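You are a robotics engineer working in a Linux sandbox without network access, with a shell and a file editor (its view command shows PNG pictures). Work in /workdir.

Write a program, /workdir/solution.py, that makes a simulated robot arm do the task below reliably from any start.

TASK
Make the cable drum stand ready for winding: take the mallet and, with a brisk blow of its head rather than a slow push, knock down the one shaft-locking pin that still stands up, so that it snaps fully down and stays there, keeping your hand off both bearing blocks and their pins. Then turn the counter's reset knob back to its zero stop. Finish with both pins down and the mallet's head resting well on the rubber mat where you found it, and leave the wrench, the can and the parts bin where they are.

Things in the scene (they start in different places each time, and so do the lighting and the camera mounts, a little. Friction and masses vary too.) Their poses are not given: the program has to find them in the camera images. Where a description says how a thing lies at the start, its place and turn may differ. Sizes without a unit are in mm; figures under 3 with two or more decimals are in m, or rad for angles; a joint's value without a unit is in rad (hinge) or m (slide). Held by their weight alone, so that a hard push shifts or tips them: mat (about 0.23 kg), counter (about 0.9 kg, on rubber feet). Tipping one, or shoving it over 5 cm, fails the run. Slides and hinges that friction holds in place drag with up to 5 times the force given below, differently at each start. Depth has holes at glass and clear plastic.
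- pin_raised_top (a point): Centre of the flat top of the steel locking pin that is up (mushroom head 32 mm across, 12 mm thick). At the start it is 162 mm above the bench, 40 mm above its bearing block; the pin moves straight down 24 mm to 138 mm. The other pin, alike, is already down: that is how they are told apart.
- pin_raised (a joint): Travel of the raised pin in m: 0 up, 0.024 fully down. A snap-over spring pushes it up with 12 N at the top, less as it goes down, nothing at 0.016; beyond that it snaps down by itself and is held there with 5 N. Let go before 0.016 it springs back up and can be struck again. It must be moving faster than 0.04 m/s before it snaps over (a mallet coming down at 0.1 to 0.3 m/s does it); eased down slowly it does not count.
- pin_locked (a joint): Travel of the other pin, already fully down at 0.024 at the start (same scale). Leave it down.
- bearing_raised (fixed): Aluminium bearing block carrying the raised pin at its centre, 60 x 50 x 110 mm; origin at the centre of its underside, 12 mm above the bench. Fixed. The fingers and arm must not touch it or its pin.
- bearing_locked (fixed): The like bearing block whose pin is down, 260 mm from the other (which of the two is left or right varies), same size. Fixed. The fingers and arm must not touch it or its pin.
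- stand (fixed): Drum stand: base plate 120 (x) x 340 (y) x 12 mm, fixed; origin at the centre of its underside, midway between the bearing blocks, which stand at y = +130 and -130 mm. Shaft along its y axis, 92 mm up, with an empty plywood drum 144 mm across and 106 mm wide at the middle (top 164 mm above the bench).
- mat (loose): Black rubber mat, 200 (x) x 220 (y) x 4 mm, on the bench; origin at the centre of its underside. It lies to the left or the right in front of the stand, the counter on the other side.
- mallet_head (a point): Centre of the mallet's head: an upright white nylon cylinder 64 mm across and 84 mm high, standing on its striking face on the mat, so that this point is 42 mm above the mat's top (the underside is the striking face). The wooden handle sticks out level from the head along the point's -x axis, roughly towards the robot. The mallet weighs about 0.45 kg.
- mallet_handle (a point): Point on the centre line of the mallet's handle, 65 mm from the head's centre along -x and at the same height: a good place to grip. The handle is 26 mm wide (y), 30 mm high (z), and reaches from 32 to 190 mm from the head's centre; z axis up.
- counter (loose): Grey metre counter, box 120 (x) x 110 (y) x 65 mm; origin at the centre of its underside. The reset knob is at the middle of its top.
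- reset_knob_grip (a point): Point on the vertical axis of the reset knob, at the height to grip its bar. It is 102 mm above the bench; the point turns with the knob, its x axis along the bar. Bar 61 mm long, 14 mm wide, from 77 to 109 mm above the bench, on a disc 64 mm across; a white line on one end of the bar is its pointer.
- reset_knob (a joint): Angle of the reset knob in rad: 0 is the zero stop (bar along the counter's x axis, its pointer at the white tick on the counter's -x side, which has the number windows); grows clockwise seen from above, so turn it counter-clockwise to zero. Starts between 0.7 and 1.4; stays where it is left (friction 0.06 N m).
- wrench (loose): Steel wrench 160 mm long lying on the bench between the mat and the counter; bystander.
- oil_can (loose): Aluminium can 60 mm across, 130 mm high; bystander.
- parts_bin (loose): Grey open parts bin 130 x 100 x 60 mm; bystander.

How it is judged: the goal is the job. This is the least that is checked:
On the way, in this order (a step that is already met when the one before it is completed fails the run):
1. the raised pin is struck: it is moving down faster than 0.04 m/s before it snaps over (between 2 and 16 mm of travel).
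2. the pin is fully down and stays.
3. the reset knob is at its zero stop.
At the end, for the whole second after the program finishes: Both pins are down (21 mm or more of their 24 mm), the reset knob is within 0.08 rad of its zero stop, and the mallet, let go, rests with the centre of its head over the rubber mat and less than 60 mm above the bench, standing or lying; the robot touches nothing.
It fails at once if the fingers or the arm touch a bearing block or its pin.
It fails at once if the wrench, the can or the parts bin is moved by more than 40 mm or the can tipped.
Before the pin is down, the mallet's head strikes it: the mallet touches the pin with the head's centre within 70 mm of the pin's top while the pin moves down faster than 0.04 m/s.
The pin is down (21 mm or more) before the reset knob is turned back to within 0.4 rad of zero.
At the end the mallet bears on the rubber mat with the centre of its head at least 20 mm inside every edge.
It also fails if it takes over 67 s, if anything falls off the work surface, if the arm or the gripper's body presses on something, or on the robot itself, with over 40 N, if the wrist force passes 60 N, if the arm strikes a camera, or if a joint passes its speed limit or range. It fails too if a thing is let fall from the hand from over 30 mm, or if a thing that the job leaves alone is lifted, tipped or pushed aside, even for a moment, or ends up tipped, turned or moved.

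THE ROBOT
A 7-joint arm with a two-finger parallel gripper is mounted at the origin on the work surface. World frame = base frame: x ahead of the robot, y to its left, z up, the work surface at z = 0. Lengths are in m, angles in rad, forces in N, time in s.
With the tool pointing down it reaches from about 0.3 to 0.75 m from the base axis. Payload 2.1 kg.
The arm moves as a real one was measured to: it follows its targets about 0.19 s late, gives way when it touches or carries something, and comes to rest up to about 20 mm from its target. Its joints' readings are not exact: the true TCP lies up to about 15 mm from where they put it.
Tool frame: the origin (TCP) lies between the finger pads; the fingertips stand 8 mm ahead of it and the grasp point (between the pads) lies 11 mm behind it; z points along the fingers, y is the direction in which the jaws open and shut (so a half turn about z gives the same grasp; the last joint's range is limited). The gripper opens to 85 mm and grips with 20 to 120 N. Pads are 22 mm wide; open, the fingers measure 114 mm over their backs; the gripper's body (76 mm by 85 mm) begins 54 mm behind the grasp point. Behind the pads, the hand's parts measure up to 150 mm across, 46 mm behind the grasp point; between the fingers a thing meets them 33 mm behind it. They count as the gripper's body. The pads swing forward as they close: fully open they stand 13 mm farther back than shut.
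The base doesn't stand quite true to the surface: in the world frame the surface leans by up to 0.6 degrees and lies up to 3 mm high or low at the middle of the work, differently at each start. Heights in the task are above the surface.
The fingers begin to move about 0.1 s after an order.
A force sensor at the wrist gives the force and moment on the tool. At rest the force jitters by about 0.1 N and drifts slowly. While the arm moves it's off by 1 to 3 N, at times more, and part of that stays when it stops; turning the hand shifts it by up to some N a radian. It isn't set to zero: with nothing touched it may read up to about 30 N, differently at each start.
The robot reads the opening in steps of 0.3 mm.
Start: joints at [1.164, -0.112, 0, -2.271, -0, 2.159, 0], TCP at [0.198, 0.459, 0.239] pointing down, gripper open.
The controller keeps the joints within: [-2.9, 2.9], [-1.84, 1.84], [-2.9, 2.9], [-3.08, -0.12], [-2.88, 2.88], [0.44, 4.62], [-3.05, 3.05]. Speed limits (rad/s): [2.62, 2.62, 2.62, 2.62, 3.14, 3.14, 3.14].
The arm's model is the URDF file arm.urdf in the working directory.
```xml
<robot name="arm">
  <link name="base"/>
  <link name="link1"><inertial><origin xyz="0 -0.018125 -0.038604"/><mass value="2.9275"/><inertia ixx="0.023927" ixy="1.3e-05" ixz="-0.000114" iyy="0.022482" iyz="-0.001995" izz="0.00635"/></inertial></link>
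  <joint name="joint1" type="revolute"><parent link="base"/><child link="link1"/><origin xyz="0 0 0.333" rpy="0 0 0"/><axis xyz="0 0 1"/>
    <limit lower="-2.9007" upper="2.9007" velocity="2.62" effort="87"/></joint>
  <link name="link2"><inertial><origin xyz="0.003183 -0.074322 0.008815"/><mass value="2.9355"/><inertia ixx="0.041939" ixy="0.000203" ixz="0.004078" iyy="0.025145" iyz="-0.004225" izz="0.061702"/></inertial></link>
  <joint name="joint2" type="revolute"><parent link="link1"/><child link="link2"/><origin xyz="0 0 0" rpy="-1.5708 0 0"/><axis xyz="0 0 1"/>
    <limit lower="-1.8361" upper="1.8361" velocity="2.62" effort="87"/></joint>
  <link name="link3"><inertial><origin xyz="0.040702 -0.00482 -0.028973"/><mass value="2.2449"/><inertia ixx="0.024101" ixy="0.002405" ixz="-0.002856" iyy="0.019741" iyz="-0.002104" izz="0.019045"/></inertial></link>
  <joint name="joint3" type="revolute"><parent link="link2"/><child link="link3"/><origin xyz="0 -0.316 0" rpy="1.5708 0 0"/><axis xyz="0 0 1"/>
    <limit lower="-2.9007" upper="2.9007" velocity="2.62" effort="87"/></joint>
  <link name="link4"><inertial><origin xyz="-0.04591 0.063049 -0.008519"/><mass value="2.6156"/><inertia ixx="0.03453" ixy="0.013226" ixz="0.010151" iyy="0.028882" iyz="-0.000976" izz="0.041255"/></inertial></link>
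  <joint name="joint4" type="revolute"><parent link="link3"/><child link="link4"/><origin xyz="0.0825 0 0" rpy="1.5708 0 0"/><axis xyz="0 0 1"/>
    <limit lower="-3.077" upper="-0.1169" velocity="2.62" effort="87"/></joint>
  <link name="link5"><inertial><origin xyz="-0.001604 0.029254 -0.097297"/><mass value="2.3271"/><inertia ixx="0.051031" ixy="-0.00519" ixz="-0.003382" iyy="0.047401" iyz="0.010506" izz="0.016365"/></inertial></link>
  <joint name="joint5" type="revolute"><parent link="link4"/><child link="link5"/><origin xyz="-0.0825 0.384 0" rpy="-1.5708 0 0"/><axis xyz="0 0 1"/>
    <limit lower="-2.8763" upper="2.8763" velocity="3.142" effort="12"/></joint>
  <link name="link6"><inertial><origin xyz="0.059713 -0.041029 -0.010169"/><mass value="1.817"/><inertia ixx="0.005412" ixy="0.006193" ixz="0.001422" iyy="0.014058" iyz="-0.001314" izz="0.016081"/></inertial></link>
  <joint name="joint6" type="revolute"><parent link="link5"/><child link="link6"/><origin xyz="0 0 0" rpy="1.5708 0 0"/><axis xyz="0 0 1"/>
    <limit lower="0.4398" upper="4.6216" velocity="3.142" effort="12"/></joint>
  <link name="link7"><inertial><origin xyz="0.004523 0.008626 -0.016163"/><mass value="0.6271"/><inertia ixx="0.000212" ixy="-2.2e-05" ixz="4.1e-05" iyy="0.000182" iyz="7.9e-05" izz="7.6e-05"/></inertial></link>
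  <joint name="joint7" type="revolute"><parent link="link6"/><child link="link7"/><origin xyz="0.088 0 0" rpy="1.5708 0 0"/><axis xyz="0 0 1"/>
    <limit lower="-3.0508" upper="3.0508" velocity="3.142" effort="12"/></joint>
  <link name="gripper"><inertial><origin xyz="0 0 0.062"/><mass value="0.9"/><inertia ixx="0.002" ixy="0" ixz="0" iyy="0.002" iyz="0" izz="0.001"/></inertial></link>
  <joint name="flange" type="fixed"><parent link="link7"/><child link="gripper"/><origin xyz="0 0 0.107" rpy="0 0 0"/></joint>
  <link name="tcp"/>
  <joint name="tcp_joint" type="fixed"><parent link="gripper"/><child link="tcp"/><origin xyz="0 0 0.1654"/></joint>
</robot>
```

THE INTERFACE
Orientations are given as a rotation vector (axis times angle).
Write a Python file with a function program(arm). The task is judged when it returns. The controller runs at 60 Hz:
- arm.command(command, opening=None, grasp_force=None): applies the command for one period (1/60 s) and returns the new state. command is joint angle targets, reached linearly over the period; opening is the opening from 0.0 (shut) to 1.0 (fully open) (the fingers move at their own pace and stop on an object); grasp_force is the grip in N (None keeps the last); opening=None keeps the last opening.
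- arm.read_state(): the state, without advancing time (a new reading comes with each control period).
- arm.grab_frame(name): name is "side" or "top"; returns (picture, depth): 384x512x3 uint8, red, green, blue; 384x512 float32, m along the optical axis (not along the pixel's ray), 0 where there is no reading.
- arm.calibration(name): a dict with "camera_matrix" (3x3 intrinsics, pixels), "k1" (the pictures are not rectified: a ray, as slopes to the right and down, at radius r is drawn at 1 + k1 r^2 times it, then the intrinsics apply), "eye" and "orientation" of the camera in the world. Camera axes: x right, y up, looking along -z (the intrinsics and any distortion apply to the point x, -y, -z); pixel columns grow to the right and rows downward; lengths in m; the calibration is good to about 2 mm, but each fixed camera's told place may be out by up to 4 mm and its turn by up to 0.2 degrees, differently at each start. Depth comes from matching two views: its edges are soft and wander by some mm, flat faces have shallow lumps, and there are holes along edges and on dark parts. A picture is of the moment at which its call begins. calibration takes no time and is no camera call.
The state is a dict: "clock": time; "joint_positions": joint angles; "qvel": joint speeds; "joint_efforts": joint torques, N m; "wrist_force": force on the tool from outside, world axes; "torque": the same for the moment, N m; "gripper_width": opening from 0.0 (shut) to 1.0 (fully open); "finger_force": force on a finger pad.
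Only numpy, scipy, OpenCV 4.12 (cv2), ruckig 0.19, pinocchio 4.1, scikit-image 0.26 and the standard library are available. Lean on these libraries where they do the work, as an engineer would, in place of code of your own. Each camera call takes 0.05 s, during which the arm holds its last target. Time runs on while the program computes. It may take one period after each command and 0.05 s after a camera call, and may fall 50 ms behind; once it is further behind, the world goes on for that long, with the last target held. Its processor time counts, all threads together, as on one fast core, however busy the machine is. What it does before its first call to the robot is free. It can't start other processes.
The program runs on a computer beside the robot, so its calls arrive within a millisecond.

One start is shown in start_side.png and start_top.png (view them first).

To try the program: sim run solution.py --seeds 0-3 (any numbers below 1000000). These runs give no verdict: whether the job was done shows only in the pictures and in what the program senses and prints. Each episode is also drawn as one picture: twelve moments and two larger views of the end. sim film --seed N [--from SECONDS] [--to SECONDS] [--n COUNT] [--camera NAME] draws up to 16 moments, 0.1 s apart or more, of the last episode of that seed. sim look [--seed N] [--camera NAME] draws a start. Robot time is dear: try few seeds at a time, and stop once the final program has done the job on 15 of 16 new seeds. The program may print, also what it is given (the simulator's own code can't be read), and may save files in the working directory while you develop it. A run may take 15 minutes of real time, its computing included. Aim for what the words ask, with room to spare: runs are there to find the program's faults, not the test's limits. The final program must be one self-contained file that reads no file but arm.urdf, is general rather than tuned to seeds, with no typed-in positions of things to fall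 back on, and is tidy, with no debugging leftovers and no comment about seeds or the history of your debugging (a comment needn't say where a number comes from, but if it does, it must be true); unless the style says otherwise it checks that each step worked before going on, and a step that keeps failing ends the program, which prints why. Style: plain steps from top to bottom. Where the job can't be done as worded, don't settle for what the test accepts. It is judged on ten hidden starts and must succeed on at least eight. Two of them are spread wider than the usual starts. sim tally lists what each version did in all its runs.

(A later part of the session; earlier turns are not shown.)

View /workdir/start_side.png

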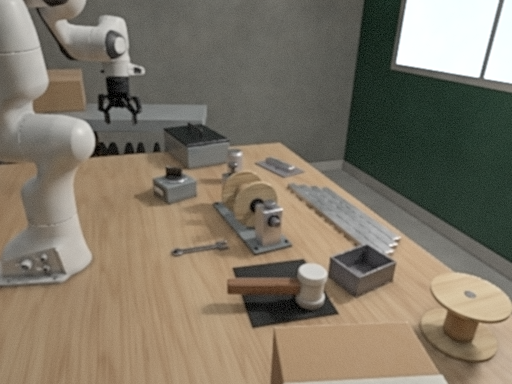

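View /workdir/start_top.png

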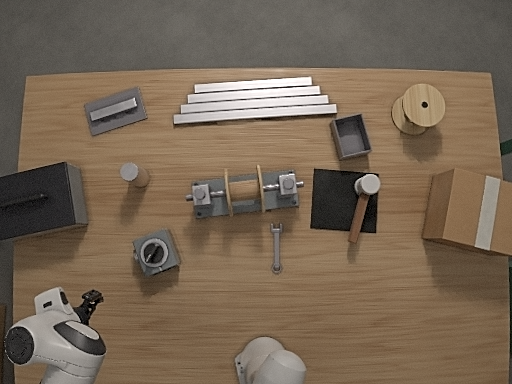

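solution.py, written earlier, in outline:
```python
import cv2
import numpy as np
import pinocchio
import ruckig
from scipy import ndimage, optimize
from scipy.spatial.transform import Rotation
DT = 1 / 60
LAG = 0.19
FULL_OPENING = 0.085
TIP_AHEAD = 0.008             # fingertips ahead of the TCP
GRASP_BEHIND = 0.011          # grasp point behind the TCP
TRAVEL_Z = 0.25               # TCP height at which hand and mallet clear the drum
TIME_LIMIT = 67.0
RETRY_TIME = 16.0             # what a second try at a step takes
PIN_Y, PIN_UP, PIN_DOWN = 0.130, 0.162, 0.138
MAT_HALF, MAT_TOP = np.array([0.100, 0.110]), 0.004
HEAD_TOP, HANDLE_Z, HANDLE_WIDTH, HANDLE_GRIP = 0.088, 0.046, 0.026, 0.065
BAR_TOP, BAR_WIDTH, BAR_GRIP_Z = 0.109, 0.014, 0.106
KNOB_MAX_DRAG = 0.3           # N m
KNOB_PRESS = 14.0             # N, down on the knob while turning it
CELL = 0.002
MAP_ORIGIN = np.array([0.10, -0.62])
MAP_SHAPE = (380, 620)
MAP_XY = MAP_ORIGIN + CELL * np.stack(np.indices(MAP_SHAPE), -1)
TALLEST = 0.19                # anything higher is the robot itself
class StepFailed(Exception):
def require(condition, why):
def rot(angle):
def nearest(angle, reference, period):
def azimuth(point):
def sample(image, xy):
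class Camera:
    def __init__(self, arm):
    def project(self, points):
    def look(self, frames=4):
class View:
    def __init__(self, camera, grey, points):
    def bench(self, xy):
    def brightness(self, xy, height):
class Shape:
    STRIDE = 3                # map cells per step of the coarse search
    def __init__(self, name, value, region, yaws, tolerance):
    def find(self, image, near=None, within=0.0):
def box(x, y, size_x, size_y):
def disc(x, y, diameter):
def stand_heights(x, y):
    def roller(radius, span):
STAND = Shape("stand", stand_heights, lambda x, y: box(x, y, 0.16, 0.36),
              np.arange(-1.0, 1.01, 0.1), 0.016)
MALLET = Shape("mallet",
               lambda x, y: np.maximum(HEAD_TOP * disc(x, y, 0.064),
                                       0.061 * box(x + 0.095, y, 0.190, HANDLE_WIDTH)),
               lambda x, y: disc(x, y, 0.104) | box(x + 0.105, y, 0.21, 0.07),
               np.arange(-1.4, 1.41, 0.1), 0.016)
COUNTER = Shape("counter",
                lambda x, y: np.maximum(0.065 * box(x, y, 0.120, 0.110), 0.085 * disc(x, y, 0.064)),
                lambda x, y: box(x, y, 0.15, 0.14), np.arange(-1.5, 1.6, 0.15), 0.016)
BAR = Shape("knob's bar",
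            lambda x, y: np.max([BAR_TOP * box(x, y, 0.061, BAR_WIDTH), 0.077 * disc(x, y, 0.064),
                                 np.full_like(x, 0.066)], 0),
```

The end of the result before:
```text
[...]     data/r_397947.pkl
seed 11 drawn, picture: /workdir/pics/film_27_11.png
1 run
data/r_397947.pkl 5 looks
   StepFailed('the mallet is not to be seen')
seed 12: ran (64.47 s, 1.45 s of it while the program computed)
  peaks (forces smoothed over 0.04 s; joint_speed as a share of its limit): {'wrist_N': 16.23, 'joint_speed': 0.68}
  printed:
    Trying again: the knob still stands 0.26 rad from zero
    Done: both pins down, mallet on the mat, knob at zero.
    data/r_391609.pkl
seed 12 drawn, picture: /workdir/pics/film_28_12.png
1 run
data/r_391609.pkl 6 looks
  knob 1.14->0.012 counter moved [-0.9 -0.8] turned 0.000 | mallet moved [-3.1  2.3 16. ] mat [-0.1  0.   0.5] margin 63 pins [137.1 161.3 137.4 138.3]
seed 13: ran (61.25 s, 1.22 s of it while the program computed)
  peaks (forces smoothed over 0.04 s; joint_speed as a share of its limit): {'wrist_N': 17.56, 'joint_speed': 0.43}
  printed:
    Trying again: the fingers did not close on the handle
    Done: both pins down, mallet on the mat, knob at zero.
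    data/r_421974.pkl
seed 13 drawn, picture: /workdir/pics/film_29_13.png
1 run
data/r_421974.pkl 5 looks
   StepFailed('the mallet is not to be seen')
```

```bash
cd /workdir; python -m pyflakes solution.py 2>&1 | head; awk 'length>110' solution.py; sed -n '/^class Hand/,$p' solution.py
```

```bash
cd /workdir; sim run solution.py --seeds 1000-1007
```

```text
class Hand:
    """Moves the hand. A slowly integrated trim makes up for the arm's sag and friction."""

    def __init__(self, arm):
        self.arm = arm
        self.read(arm.read_state())
        self.q = np.array(self.state["joint_positions"])
        self.target = self.pose.copy()
        self.expected = self.pose.copy()
        self.trim = np.zeros(4)
        self.opening, self.grip = None, None

    def read(self, state):
        self.state = state
        frame = forward(np.asarray(state["joint_positions"]))
        yaw = nearest(azimuth(frame.rotation[:, 0]), azimuth(frame.translation), 2 * np.pi)
        self.pose = np.r_[frame.translation, yaw]
        self.wrench = np.r_[state["wrist_force"], state["torque"]]
        self.width = state["gripper_width"] * FULL_OPENING

    def step(self, trimming=True):
        """One control period towards the target."""
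        require(self.state["clock"] < TIME_LIMIT - 1, "time has run out")
        self.expected += (self.target - self.expected) * DT / LAG
        if trimming and (np.abs(self.target - self.expected) < [0.01, 0.01, 0.01, 0.04]).all():
            limit = np.array([0.025, 0.025, 0.03, 0.06])
            self.trim = np.clip(self.trim + 2.5 * DT * (self.expected - self.pose), -limit, limit)
        self.q = inverse(self.target + self.trim, self.q)
        self.read(self.arm.command(self.q, self.opening, self.grip))

    def fingers(self, width, grip=None):
        self.opening, self.grip = width / FULL_OPENING, grip

    def ease_fingers(self, width):
        """Open or close the fingers gently, with the hand still."""
        for between in np.linspace(self.width, width, 2 + round(abs(width - self.width) / 0.07 / DT)):
            self.fingers(between, 20)
            self.step(trimming=False)
        self.wait(0.2, trimming=False)

    def holds(self, width):
        return abs(self.width - width) < 0.005

    def wait(self, seconds, trimming=True):
        """Hold the target; returns the mean wrench over that time."""
        wrenches = []
        for _ in range(round(seconds / DT)):
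            self.step(trimming)
            wrenches.append(self.wrench)
        return np.mean(wrenches, 0)

    def settle(self):
        """Wait for the hand to come to rest at its target; returns the wrench there."""
        for _ in range(round(1.2 / DT)):
            self.step()
            if (np.abs(self.target - self.pose) < [0.002, 0.002, 0.003, 0.025]).all():
                break
        return self.wait(0.15)

    def path(self, goal, climb):
        """Targets from here to the goal, swinging round the base; climb is the vertical speed."""
        def cylindrical(pose):
            return [np.hypot(pose[0], pose[1]), azimuth(pose), pose[2], pose[3]]

        request, trajectory = ruckig.InputParameter(4), ruckig.Trajectory(4)
        request.current_position, request.target_position = cylindrical(self.target), cylindrical(goal)
        request.max_velocity = [0.3, 1.1, climb, 1.2]
        request.max_acceleration = [0.9, 2.2, 1.2, 3.0]
        request.max_jerk = [6.0, 12.0, 12.0, 20.0]
        request.synchronization = ruckig.Synchronization.Phase
        ruckig.Ruckig(4).calculate(request, trajectory)
        for t in np.arange(DT, trajectory.duration + DT, DT):
            radius, angle, z, yaw = trajectory.at_time(min(t, trajectory.duration))[0]
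            yield np.array([radius * np.cos(angle), radius * np.sin(angle), z, yaw])

    def move(self, xy, z, yaw, climb=0.25):
        for self.target in self.path([*xy, z, yaw], climb):
            self.step()

    def move_z(self, z):
        self.move(self.target[:2], z, self.target[3])

    def travel(self, xy, yaw):
        """Rise to the travel height, then go over to a place."""
        self.move_z(TRAVEL_Z)
        self.wait(LAG)
        self.move(xy, TRAVEL_Z, yaw)

    def lower(self, z, speed, force):
        """Go down to z, but stop on contact. Returns the height of the contact, or None."""
        rest = self.settle()
        targets = list(self.path([*self.target[:2], z, self.target[3]], speed))
        pressed = 0
        for self.target in targets + targets[-1:] * round(2 * LAG / DT):
            self.step(trimming=not pressed)
            pressed = pressed + 1 if self.wrench[2] - rest[2] > force else 0
            if pressed == 3:
                self.target[2] = self.expected[2] = self.pose[2]
                return self.pose[2]
        return None

    def touch(self, what, z, doubt, force):
        """Feel for a surface that the TCP should meet within `doubt` of z; returns where it does."""
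        self.move_z(z + doubt + 0.005)
        contact = self.lower(z - doubt, 0.025, force)
        require(contact is not None, f"{what} was not felt where it was seen")
        return contact

    def centre_on(self, thickness):
        """Close slowly until one pad touches the thing between them, then move over its middle.

        Returns the wrench with nothing touched.
        """
        rest = self.settle()
        along, across = rot(self.target[3]).T
        moments = []
        for width in np.arange(self.width, thickness, -0.045 * DT):
            self.fingers(width, 20)
            self.step(trimming=False)
            # A light push on a pad shows better in the wrist's moment than in its force.
            moments.append((self.wrench[3:5] - rest[3:5]) @ along)
            if np.abs(moments[-2:]).min() > 0.07:
                side = np.sign(moments[-1])
                self.wait(0.1, trimming=False)
                middle = self.pose[:2] + side * across * (self.width - thickness) / 2
                self.move(middle, self.target[2], self.target[3])
                self.settle()
                break
        return rest

    def comply(self, rest, press):
        """One period of giving way to sideways forces while pressing down with a set force."""
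        force = self.wrench[:3] - rest[:3] - [0, 0, press]
        force -= np.clip(force, -0.7, 0.7)
        self.target[:3] += np.clip(force / 200, -0.06, 0.06) * DT
        self.step(trimming=False)

    def stand_back(self, side):
        """Go near the base, on the left (+1) or right (-1), out of the camera's way."""
        self.travel([0.29, 0.25 * side], 0.3 * side)
        self.wait(0.3)


# ---------------------------------------------------------------- the steps

def pick_up_mallet(hand, view):
    """Returns the hand's pose at the grip, the head's place in the hand's frame, and by how
    much the hand's height reads above the camera's."""
    mallet = MALLET.find(view.heights)
    head, yaw = mallet[:2], mallet[2]
    hand.fingers(0.0, 20)
    hand.travel(head, yaw)
    on_head = view.bench(head) + HEAD_TOP + TIP_AHEAD
    z_error = hand.touch("the mallet's head", on_head, 0.03, 3.5) - on_head

    grip = head - HANDLE_GRIP * rot(yaw)[:, 0]
    hand.move_z(on_head + z_error + 0.02)
    hand.fingers(0.080)
    hand.move(grip, hand.target[2], yaw)
    blocked = hand.lower(view.bench(grip) + HANDLE_Z - GRASP_BEHIND + z_error, 0.08, 7.0)
    require(blocked is None, "the fingers met something on the way down to the handle")
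    hand.centre_on(HANDLE_WIDTH)
    hand.ease_fingers(HANDLE_WIDTH - 0.008)
    hand.fingers(0.0, 120)
    hand.wait(0.4, trimming=False)
    require(hand.holds(HANDLE_WIDTH), "the fingers did not close on the handle")
    return hand.pose.copy(), (head - hand.pose[:2]) @ rot(hand.pose[3]), z_error


def strike(hand, on_pin, reach):
    """One blow from above; it ends once the hand is `reach` below where the head meets the pin."""
    hand.move_z(on_pin + 0.05)
    rest = hand.settle()
    # The arm lags, so the target leads it well past the pin and is taken back at the end.
    targets = list(hand.path([*hand.target[:2], on_pin - reach - 0.025, hand.target[3]], 0.25))
    for hand.target in targets + targets[-1:] * round(0.4 / DT):
        hand.step(trimming=False)
        if hand.pose[2] < on_pin - reach or hand.wrench[2] - rest[2] > 30:
            break
    hand.target[2] = hand.expected[2] = hand.pose[2]
    hand.move_z(TRAVEL_Z)


def knock_pin_down(hand, camera, view, stand, pin, grasp, head_in_hand):
    """Line the head up on the pin with a light touch, strike, and look whether it stayed down."""
    yaw = np.clip(azimuth(pin), stand[2] - 0.3, stand[2] + 0.3)
    over_pin = pin - rot(yaw) @ head_in_hand
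    on_pin = grasp[2] + (view.bench(pin) + PIN_UP) - (view.bench(grasp[:2]) + MAT_TOP)
    for reach in (0.019, 0.023, 0.027):
        hand.travel(over_pin, yaw)
        require(hand.holds(HANDLE_WIDTH), "the mallet is no longer in the hand")
        on_pin = hand.touch("the raised pin", on_pin, 0.02, 3.5)
        strike(hand, on_pin, reach)
        hand.stand_back(np.sign(grasp[1]))
        view = camera.look()
        if pin_is_down(view, pin):
            return view
        print("The pin is still up after a blow.")
    raise StepFailed("three blows did not knock the pin down")


def put_mallet_back(hand, mat, grasp, head_in_hand):
    """Stand the mallet where it was, moved inwards if that was near an edge of the mat."""
    on_mat = (grasp[:2] + rot(grasp[3]) @ head_in_hand - mat[:2]) @ rot(mat[2])
    inwards = rot(mat[2]) @ (np.clip(on_mat, 0.05 - MAT_HALF, MAT_HALF - 0.05) - on_mat)
    hand.travel(grasp[:2] + inwards, grasp[3])
    hand.touch("the mat", grasp[2], 0.02, 4.5)
    hand.wait(0.2, trimming=False)
    hand.ease_fingers(0.070)
    require(hand.width > 0.06, "the fingers did not let go of the mallet")


def check_mallet_on_mat(view):
    head = MALLET.find(view.heights)[:2]
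    mat = find_mat(view, head)
    margin = np.min(MAT_HALF - np.abs((head - mat[:2]) @ rot(mat[2])))
    require(margin > 0.02, "the mallet's head is not well on the mat")


def knob_yaws(knob):
    """The hand's yaw on the bar as it stands and at the zero stop, mid-range for the wrist."""
    axis, zero, angle = knob
    zero = nearest(zero, azimuth(axis) + angle / 2, np.pi)
    return zero - angle, zero


def turn_knob(hand, camera, view, knob, z_error):
    """Grip the bar, turn it counter-clockwise to its stop, and look at the pointer."""
    axis = knob[0]
    start, zero = knob_yaws(knob)
    grip_z = view.bench(axis) + BAR_GRIP_Z - GRASP_BEHIND + z_error
    hand.fingers(0.068, 20)
    hand.travel(axis, start)
    hand.move_z(grip_z + 0.04)
    require(hand.lower(grip_z, 0.06, 6.0) is None, "the fingers met something above the knob")

    rest = hand.centre_on(BAR_WIDTH)
    for width in np.r_[np.arange(hand.width, 0.008, -0.045 * DT), np.zeros(15)]:
        hand.fingers(width, 30)
        hand.comply(rest, 0)
    require(hand.holds(BAR_WIDTH), "the fingers did not close on the knob's bar")

    # Pressing down helps the counter's feet to hold. The stop shows as a rise of the
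    # torque above the drag felt just before; the turn also ends a little past the tick.
    for _ in range(round(0.8 / DT)):
        hand.comply(rest, KNOB_PRESS)
    torques = []
    while hand.pose[3] < zero + 0.10 and hand.target[3] < zero + 0.25:
        hand.target[3] += DT * (0.6 if hand.target[3] < zero - 0.15 else 0.15)
        hand.comply(rest, KNOB_PRESS)
        torques.append(rest[5] - hand.wrench[5])
        drag = np.median(torques[-35:-10]) if len(torques) > 60 else KNOB_MAX_DRAG
        if hand.pose[3] > zero - 0.06 and np.mean(torques[-3:]) > drag + 0.07:
            break
    hand.target[3] = hand.pose[3] - hand.trim[3]
    for _ in range(round(1.1 / DT)):
        hand.comply(rest, 0)
    hand.ease_fingers(0.050)

    hand.stand_back(-np.sign(axis[1]))
    view = camera.look()
    angle = find_knob(view, zero)[2]
    require(angle < 0.06, f"the knob still stands {angle:.2f} rad from zero")
    return view


def twice(step, hand, camera, view, side):
    """Do step(view). If it fails, let go, stand back on that side, look again and repeat it."""
    try:
        return step(view)
    except StepFailed as why:
        require(hand.state["clock"] < TIME_LIMIT - RETRY_TIME, f"{why}, with no time to try again")
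        print("Trying again:", why)
    hand.ease_fingers(0.070)
    hand.stand_back(side)
    return step(camera.look())


def do_job(arm):
    camera, hand = Camera(arm), Hand(arm)

    # 1. Find the stand, its raised pin and the mat.
    view = camera.look()
    stand = STAND.find(view.heights)
    pins = [stand[:2] + side * PIN_Y * rot(stand[2])[:, 1] for side in (1, -1)]
    locked_pin, raised_pin = sorted(pins, key=lambda xy: pin_height(view, xy))
    require(pin_height(view, raised_pin) - pin_height(view, locked_pin) > 0.01,
            "neither pin is seen to stand higher than the other")
    mat = find_mat(view, MALLET.find(view.heights)[:2])
    mat_side = np.sign(mat[1])

    # 2. Take the mallet.
    grasp, head_in_hand, z_error = twice(lambda seen: pick_up_mallet(hand, seen),
                                         hand, camera, view, -mat_side)

    # 3. Knock the pin down. The mallet goes back on the mat whether or not that works.
    try:
        view = knock_pin_down(hand, camera, view, stand, raised_pin, grasp, head_in_hand)
    finally:
        put_mallet_back(hand, mat, grasp, head_in_hand)

    # 4. Go over to the knob, which leaves the mallet in plain sight.
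    knob = find_knob(view)
    hand.travel(knob[0], knob_yaws(knob)[0])
    check_mallet_on_mat(camera.look())

    # 5. Turn the knob back to zero.
    view = twice(lambda seen: turn_knob(hand, camera, seen, find_knob(seen, knob[1]), z_error),
                 hand, camera, view, mat_side)
    require(all(pin_is_down(view, pin) for pin in pins), "a pin is not down at the end")


def program(arm):
    try:
        do_job(arm)
    except StepFailed as why:
        print("Stopped:", why)
    else:
        print("Done: both pins down, mallet on the mat, knob at zero.")
```

```text
seed 1000: ran (46.93 s, 1.1 s of it while the program computed)
  peaks (forces smoothed over 0.04 s; joint_speed as a share of its limit): {'wrist_N': 16.9, 'joint_speed': 0.48}
  printed:
    Done: both pins down, mallet on the mat, knob at zero.
seed 1001: ran (47.99 s, 1.18 s of it while the program computed)
  peaks (forces smoothed over 0.04 s; joint_speed as a share of its limit): {'wrist_N': 15.35, 'joint_speed': 0.44}
  printed:
    Done: both pins down, mallet on the mat, knob at zero.
seed 1002: ran (46.91 s, 1.11 s of it while the program computed)
  peaks (forces smoothed over 0.04 s; joint_speed as a share of its limit): {'wrist_N': 16.96, 'joint_speed': 0.44}
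  printed:
    Done: both pins down, mallet on the mat, knob at zero.
seed 1003: ran (47.67 s, 1.13 s of it while the program computed)
  peaks (forces smoothed over 0.04 s; joint_speed as a share of its limit): {'wrist_N': 15.76, 'joint_speed': 0.59}
  printed:
    Done: both pins down, mallet on the mat, knob at zero.
seed 1004: ran (49.05 s, 1.07 s of it while the program computed)
  peaks (forces smoothed over 0.04 s; joint_speed as a share of its limit): {'wrist_N': 15.13, 'joint_speed': 0.7}
  printed:
    Done: both pins down, mallet on the mat, knob at zero.
seed 1005: ran (50.31 s, 1.06 s of it while the program computed)
  peaks (forces smoothed over 0.04 s; joint_speed as a share of its limit): {'wrist_N': 18.36, 'joint_speed': 0.7}
  printed:
    Done: both pins down, mallet on the mat, knob at zero.
seed 1006: ran (47.75 s, 1.12 s of it while the program computed)
  peaks (forces smoothed over 0.04 s; joint_speed as a share of its limit): {'wrist_N': 15.68, 'joint_speed': 0.43}
  printed:
    Done: both pins down, mallet on the mat, knob at zero.
seed 1007: ran (47.01 s, 1.14 s of it while the program computed)
  peaks (forces smoothed over 0.04 s; joint_speed as a share of its limit): {'wrist_N': 14.52, 'joint_speed': 0.43}
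  printed:
    Done: both pins down, mallet on the mat, knob at zero.
seed 1000 drawn, picture: /workdir/pics/film_37_1000.png
seed 1001 drawn, picture: /workdir/pics/film_37_1001.png
seed 1002 drawn, picture: /workdir/pics/film_37_1002.png
seed 1003 drawn, picture: /workdir/pics/film_37_1003.png
seed 1004 drawn, picture: /workdir/pics/film_37_1004.png
seed 1005 drawn, picture: /workdir/pics/film_37_1005.png
seed 1006 drawn, picture: /workdir/pics/film_37_1006.png
seed 1007 drawn, picture: /workdir/pics/film_37_1007.png
8 run
```

```bash
cd /workdir; sim run solution.py --seeds 1008-1015 | grep -v -e drawn -e printed; python - <<'E'
from solution import *
lim=np.array([2.62]*4+[3.14]*3)
class A:
    q=np.array([1.164,-.112,0,-2.271,0,2.159,0]);m=np.zeros(7)
    def read_state(s):return dict(joint_positions=s.q,wrist_force=np.zeros(3),torque=np.zeros(3),gripper_width=1,clock=0)
    def command(s,q,*a):
        v=(q-s.q)/LAG;s.m=np.maximum(s.m,abs(v)/lim);s.q=s.q+v*DT;return s.read_state()
for r in(.6,.68,.72,.75,.77):
    a=A();h=Hand(a)
    try:
        h.travel([.35,.1],0);h.travel([r*.96,r*.28],.2);h.move_z(.2);strike(h,.2,.02);h.stand_back(1);print(r,a.m.round(2))
    except StepFailed as e:print(r,e,a.m.round(2))
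import glob
for n,seeds in(('a',range(1000,1008)),('b',range(1008,1016))):
    T=[cv2.imread(glob.glob(f'pics/film_*_{s}.png')[0]) for s in seeds]
    T=[np.hstack([cv2.resize(t[:225,:300],(400,300)),cv2.resize(t[675:,600:],(400,300)),cv2.resize(t[795:1035,110:490],(475,300))]) for t in T]
    cv2.imwrite(f'e{n}.png',np.vstack(T))
E
```

View /workdir/ea.png

View /workdir/eb.png

```text
seed 1008: ran (46.77 s, 1.1 s of it while the program computed)
  peaks (forces smoothed over 0.04 s; joint_speed as a share of its limit): {'wrist_N': 16.24, 'joint_speed': 0.48}
    Done: both pins down, mallet on the mat, knob at zero.
seed 1009: ran (44.93 s, 1.12 s of it while the program computed)
  peaks (forces smoothed over 0.04 s; joint_speed as a share of its limit): {'wrist_N': 18.07, 'joint_speed': 0.43}
    Done: both pins down, mallet on the mat, knob at zero.
seed 1010: ran (47.13 s, 1.08 s of it while the program computed)
  peaks (forces smoothed over 0.04 s; joint_speed as a share of its limit): {'wrist_N': 17.03, 'joint_speed': 0.44}
    Done: both pins down, mallet on the mat, knob at zero.
seed 1011: ran (47.45 s, 1.05 s of it while the program computed)
  peaks (forces smoothed over 0.04 s; joint_speed as a share of its limit): {'wrist_N': 18.74, 'joint_speed': 0.43}
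    Done: both pins down, mallet on the mat, knob at zero.
seed 1012: ran (46.46 s, 1.16 s of it while the program computed)
  peaks (forces smoothed over 0.04 s; joint_speed as a share of its limit): {'wrist_N': 14.49, 'joint_speed': 0.65}
    Done: both pins down, mallet on the mat, knob at zero.
seed 1013: ran (48.43 s, 1.07 s of it while the program computed)
  peaks (forces smoothed over 0.04 s; joint_speed as a share of its limit): {'wrist_N': 17.38, 'joint_speed': 0.71}
    Done: both pins down, mallet on the mat, knob at zero.
seed 1014: ran (49.43 s, 1.09 s of it while the program computed)
  peaks (forces smoothed over 0.04 s; joint_speed as a share of its limit): {'wrist_N': 19.48, 'joint_speed': 0.64}
    Done: both pins down, mallet on the mat, knob at zero.
seed 1015: ran (49.53 s, 1.07 s of it while the program computed)
  peaks (forces smoothed over 0.04 s; joint_speed as a share of its limit): {'wrist_N': 17.02, 'joint_speed': 0.62}
    Done: both pins down, mallet on the mat, knob at zero.
8 run
0.6 [0.37 0.33 0.   0.37 0.   0.14 0.14]
0.68 [0.37 0.34 0.   0.44 0.   0.13 0.1 ]
0.72 [0.37 0.35 0.   0.5  0.   0.13 0.09]
0.75 [0.37 0.38 0.   0.57 0.   0.16 0.09]
0.77 [0.37 0.41 0.   0.65 0.   0.2  0.08]
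```

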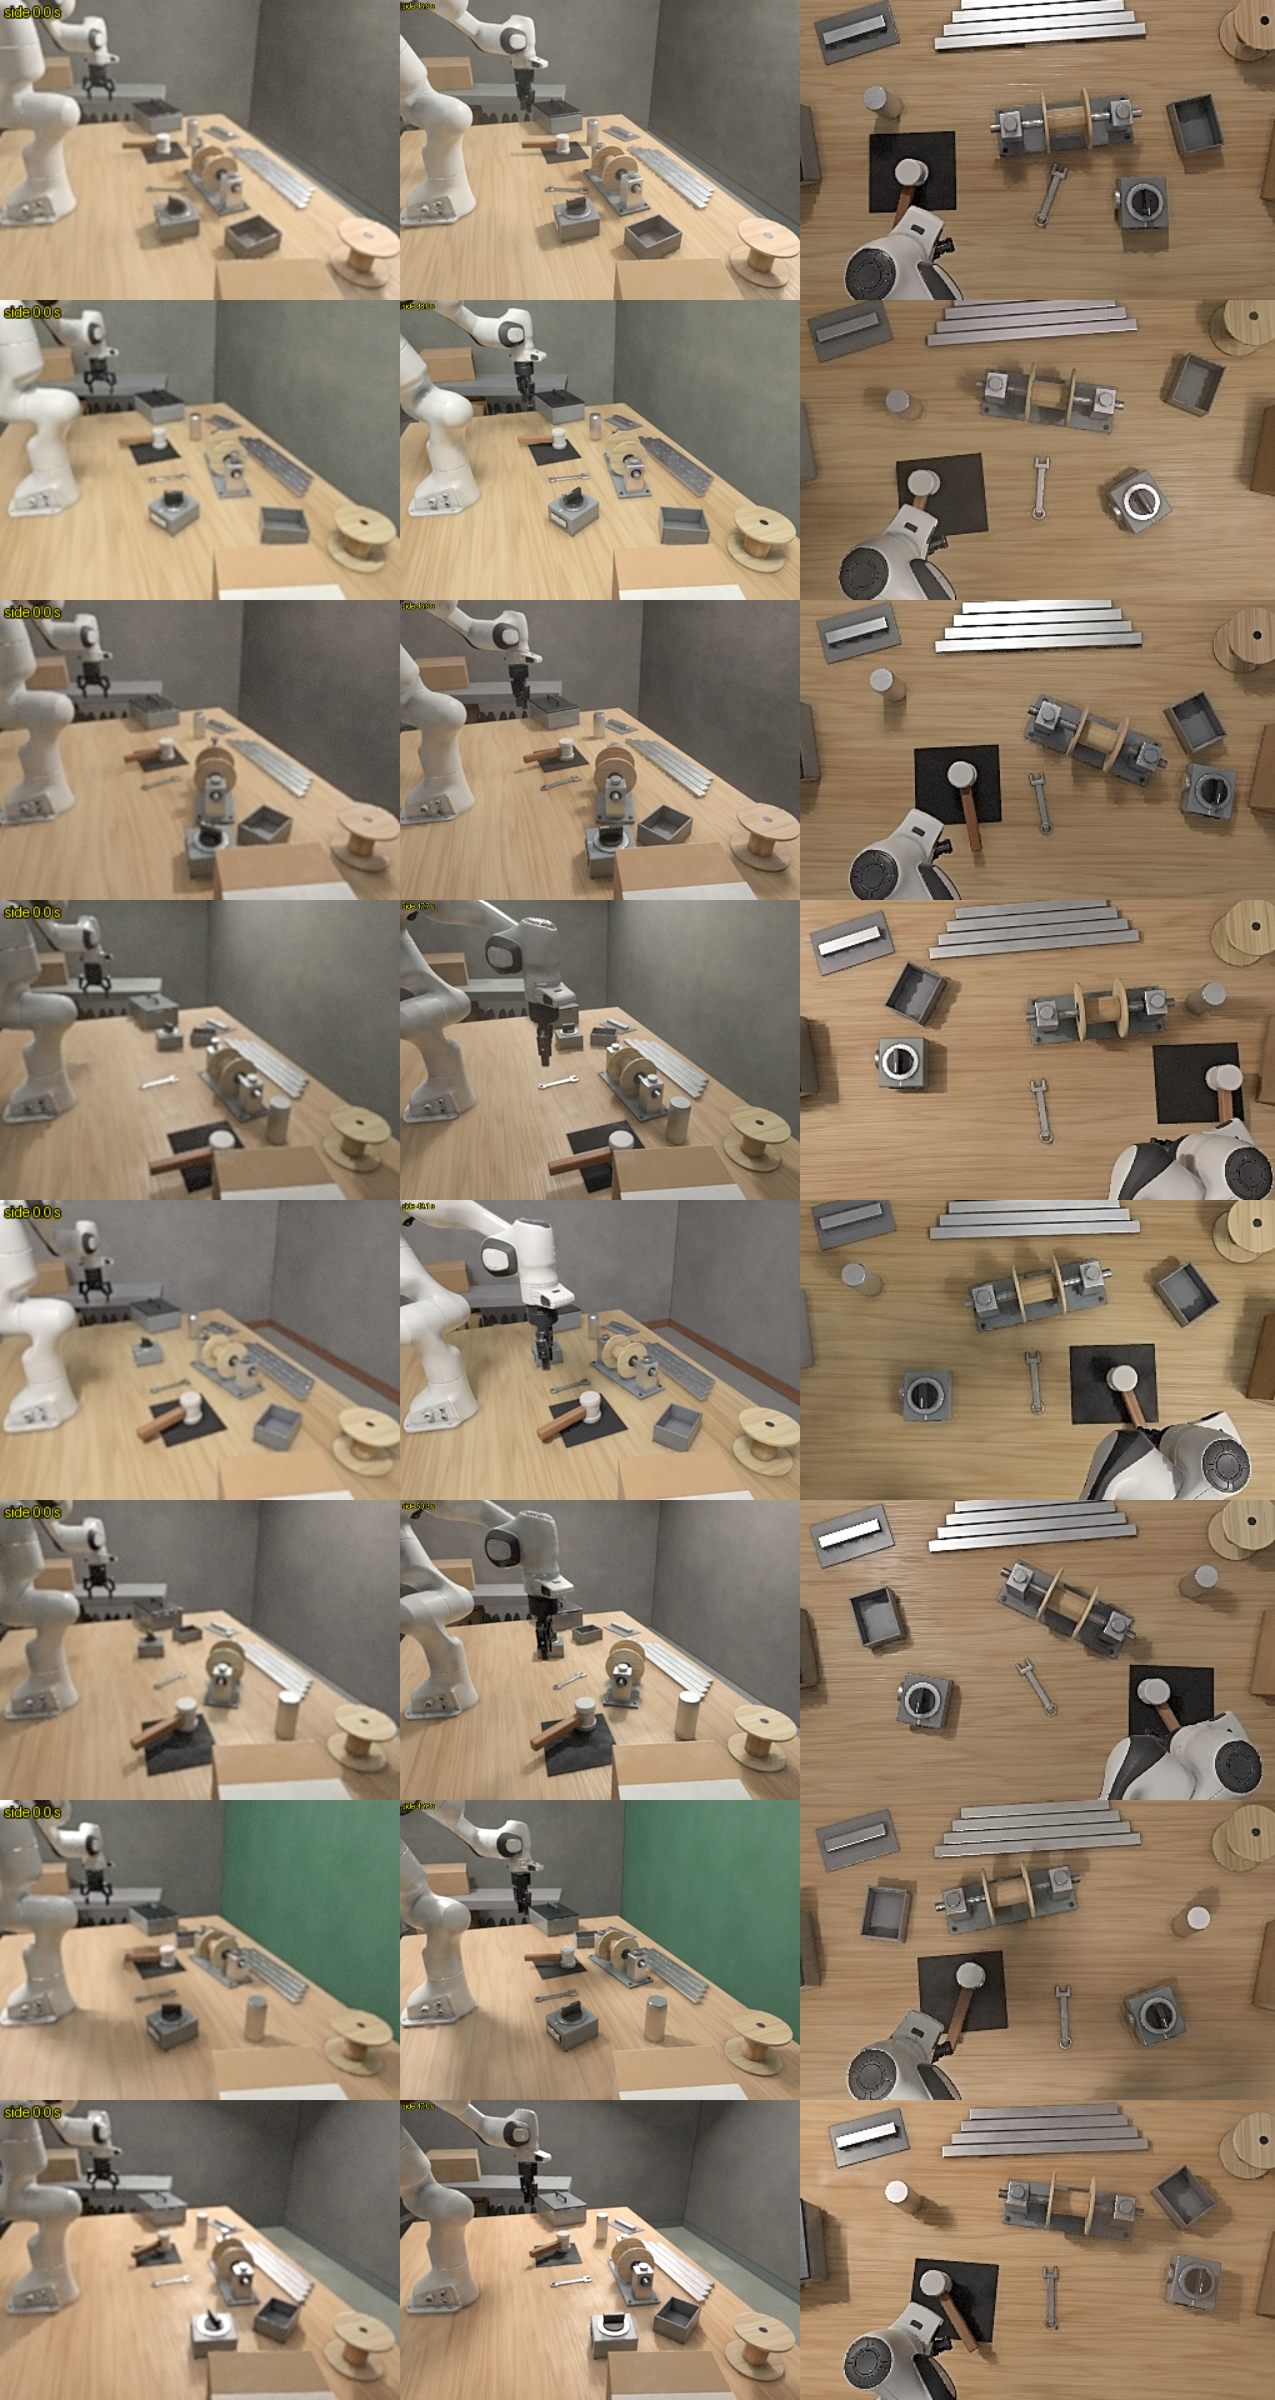

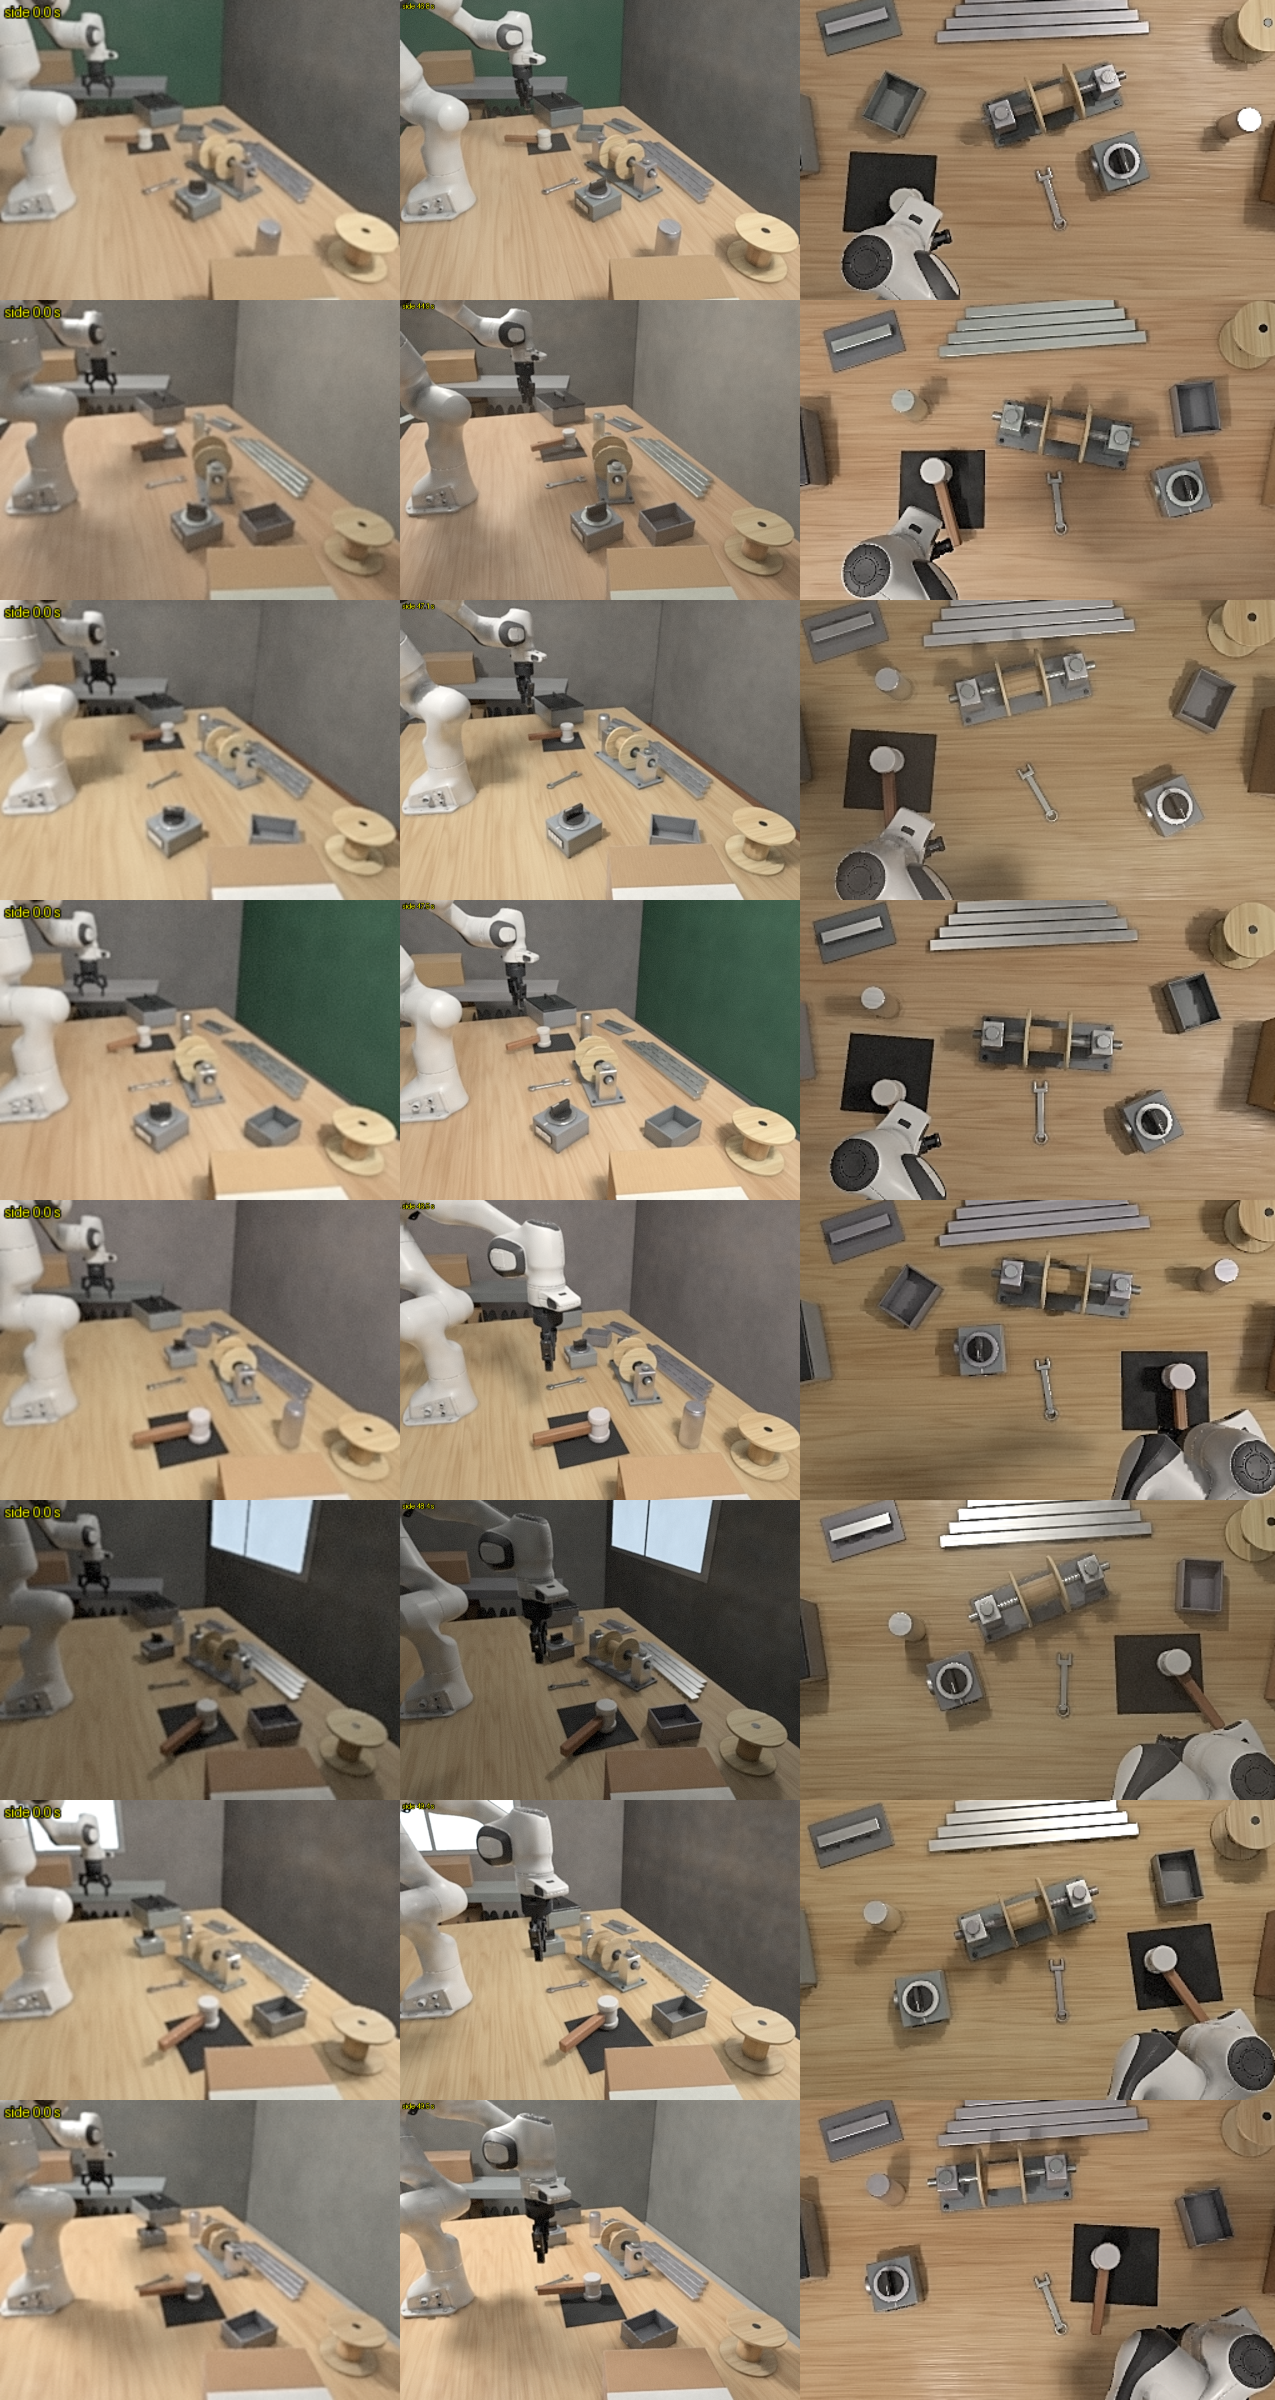

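```bash
cd /workdir; sim tally; mkdir -p dev; mv cap.py v*.py per.py e1*.py a1.py dbg*.py off.py show.py k.py summ.py f?.py out.txt t*.png m_*.png e?.png data dev/; rm -rf __pycache__; ls
```

```text
version 1, cap.py: 2 runs, on seeds 0-1; peak wrist force 0 N, highest fall 0 mm, largest shift of a thing to be left alone 0 mm
version 2, cap.py: 10 runs, on seeds 2-11; peak wrist force 0 N, highest fall 0 mm, largest shift of a thing to be left alone 0 mm
version 3, e1.py: 1 runs, on seeds 0; peak wrist force 5 N, highest fall 0 mm, largest shift of a thing to be left alone 0 mm
version 4, dbg.py: 1 runs, on seeds 0; peak wrist force 12 N, highest fall 0 mm, largest shift of a thing to be left alone 0 mm
version 5, dbg.py: 4 runs, on seeds 1-4; peak wrist force 17 N, highest fall 0 mm, largest shift of a thing to be left alone 0 mm
version 6, dbg.py: 4 runs, on seeds 4-7; peak wrist force 16 N, highest fall 0 mm, largest shift of a thing to be left alone 0 mm
version 7, dbg.py: 4 runs, on seeds 7-10; peak wrist force 18 N, highest fall 0 mm, largest shift of a thing to be left alone 0 mm
version 8, f1.py: 1 runs, on seeds 11; peak wrist force 18 N, highest fall 0 mm, largest shift of a thing to be left alone 0 mm
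version 9, f2.py: 1 runs, on seeds 12; peak wrist force 16 N, highest fall 0 mm, largest shift of a thing to be left alone 0 mm
version 10, f3.py: 1 runs, on seeds 13; peak wrist force 18 N, highest fall 0 mm, largest shift of a thing to be left alone 0 mm
version 11, solution.py as it stands: 16 runs, on seeds 1000-1015; peak wrist force 20 N, highest fall 0 mm, largest shift of a thing to be left alone 0 mm
arm.urdf
dev
pics
solution.py
start_side.png
start_top.png
```

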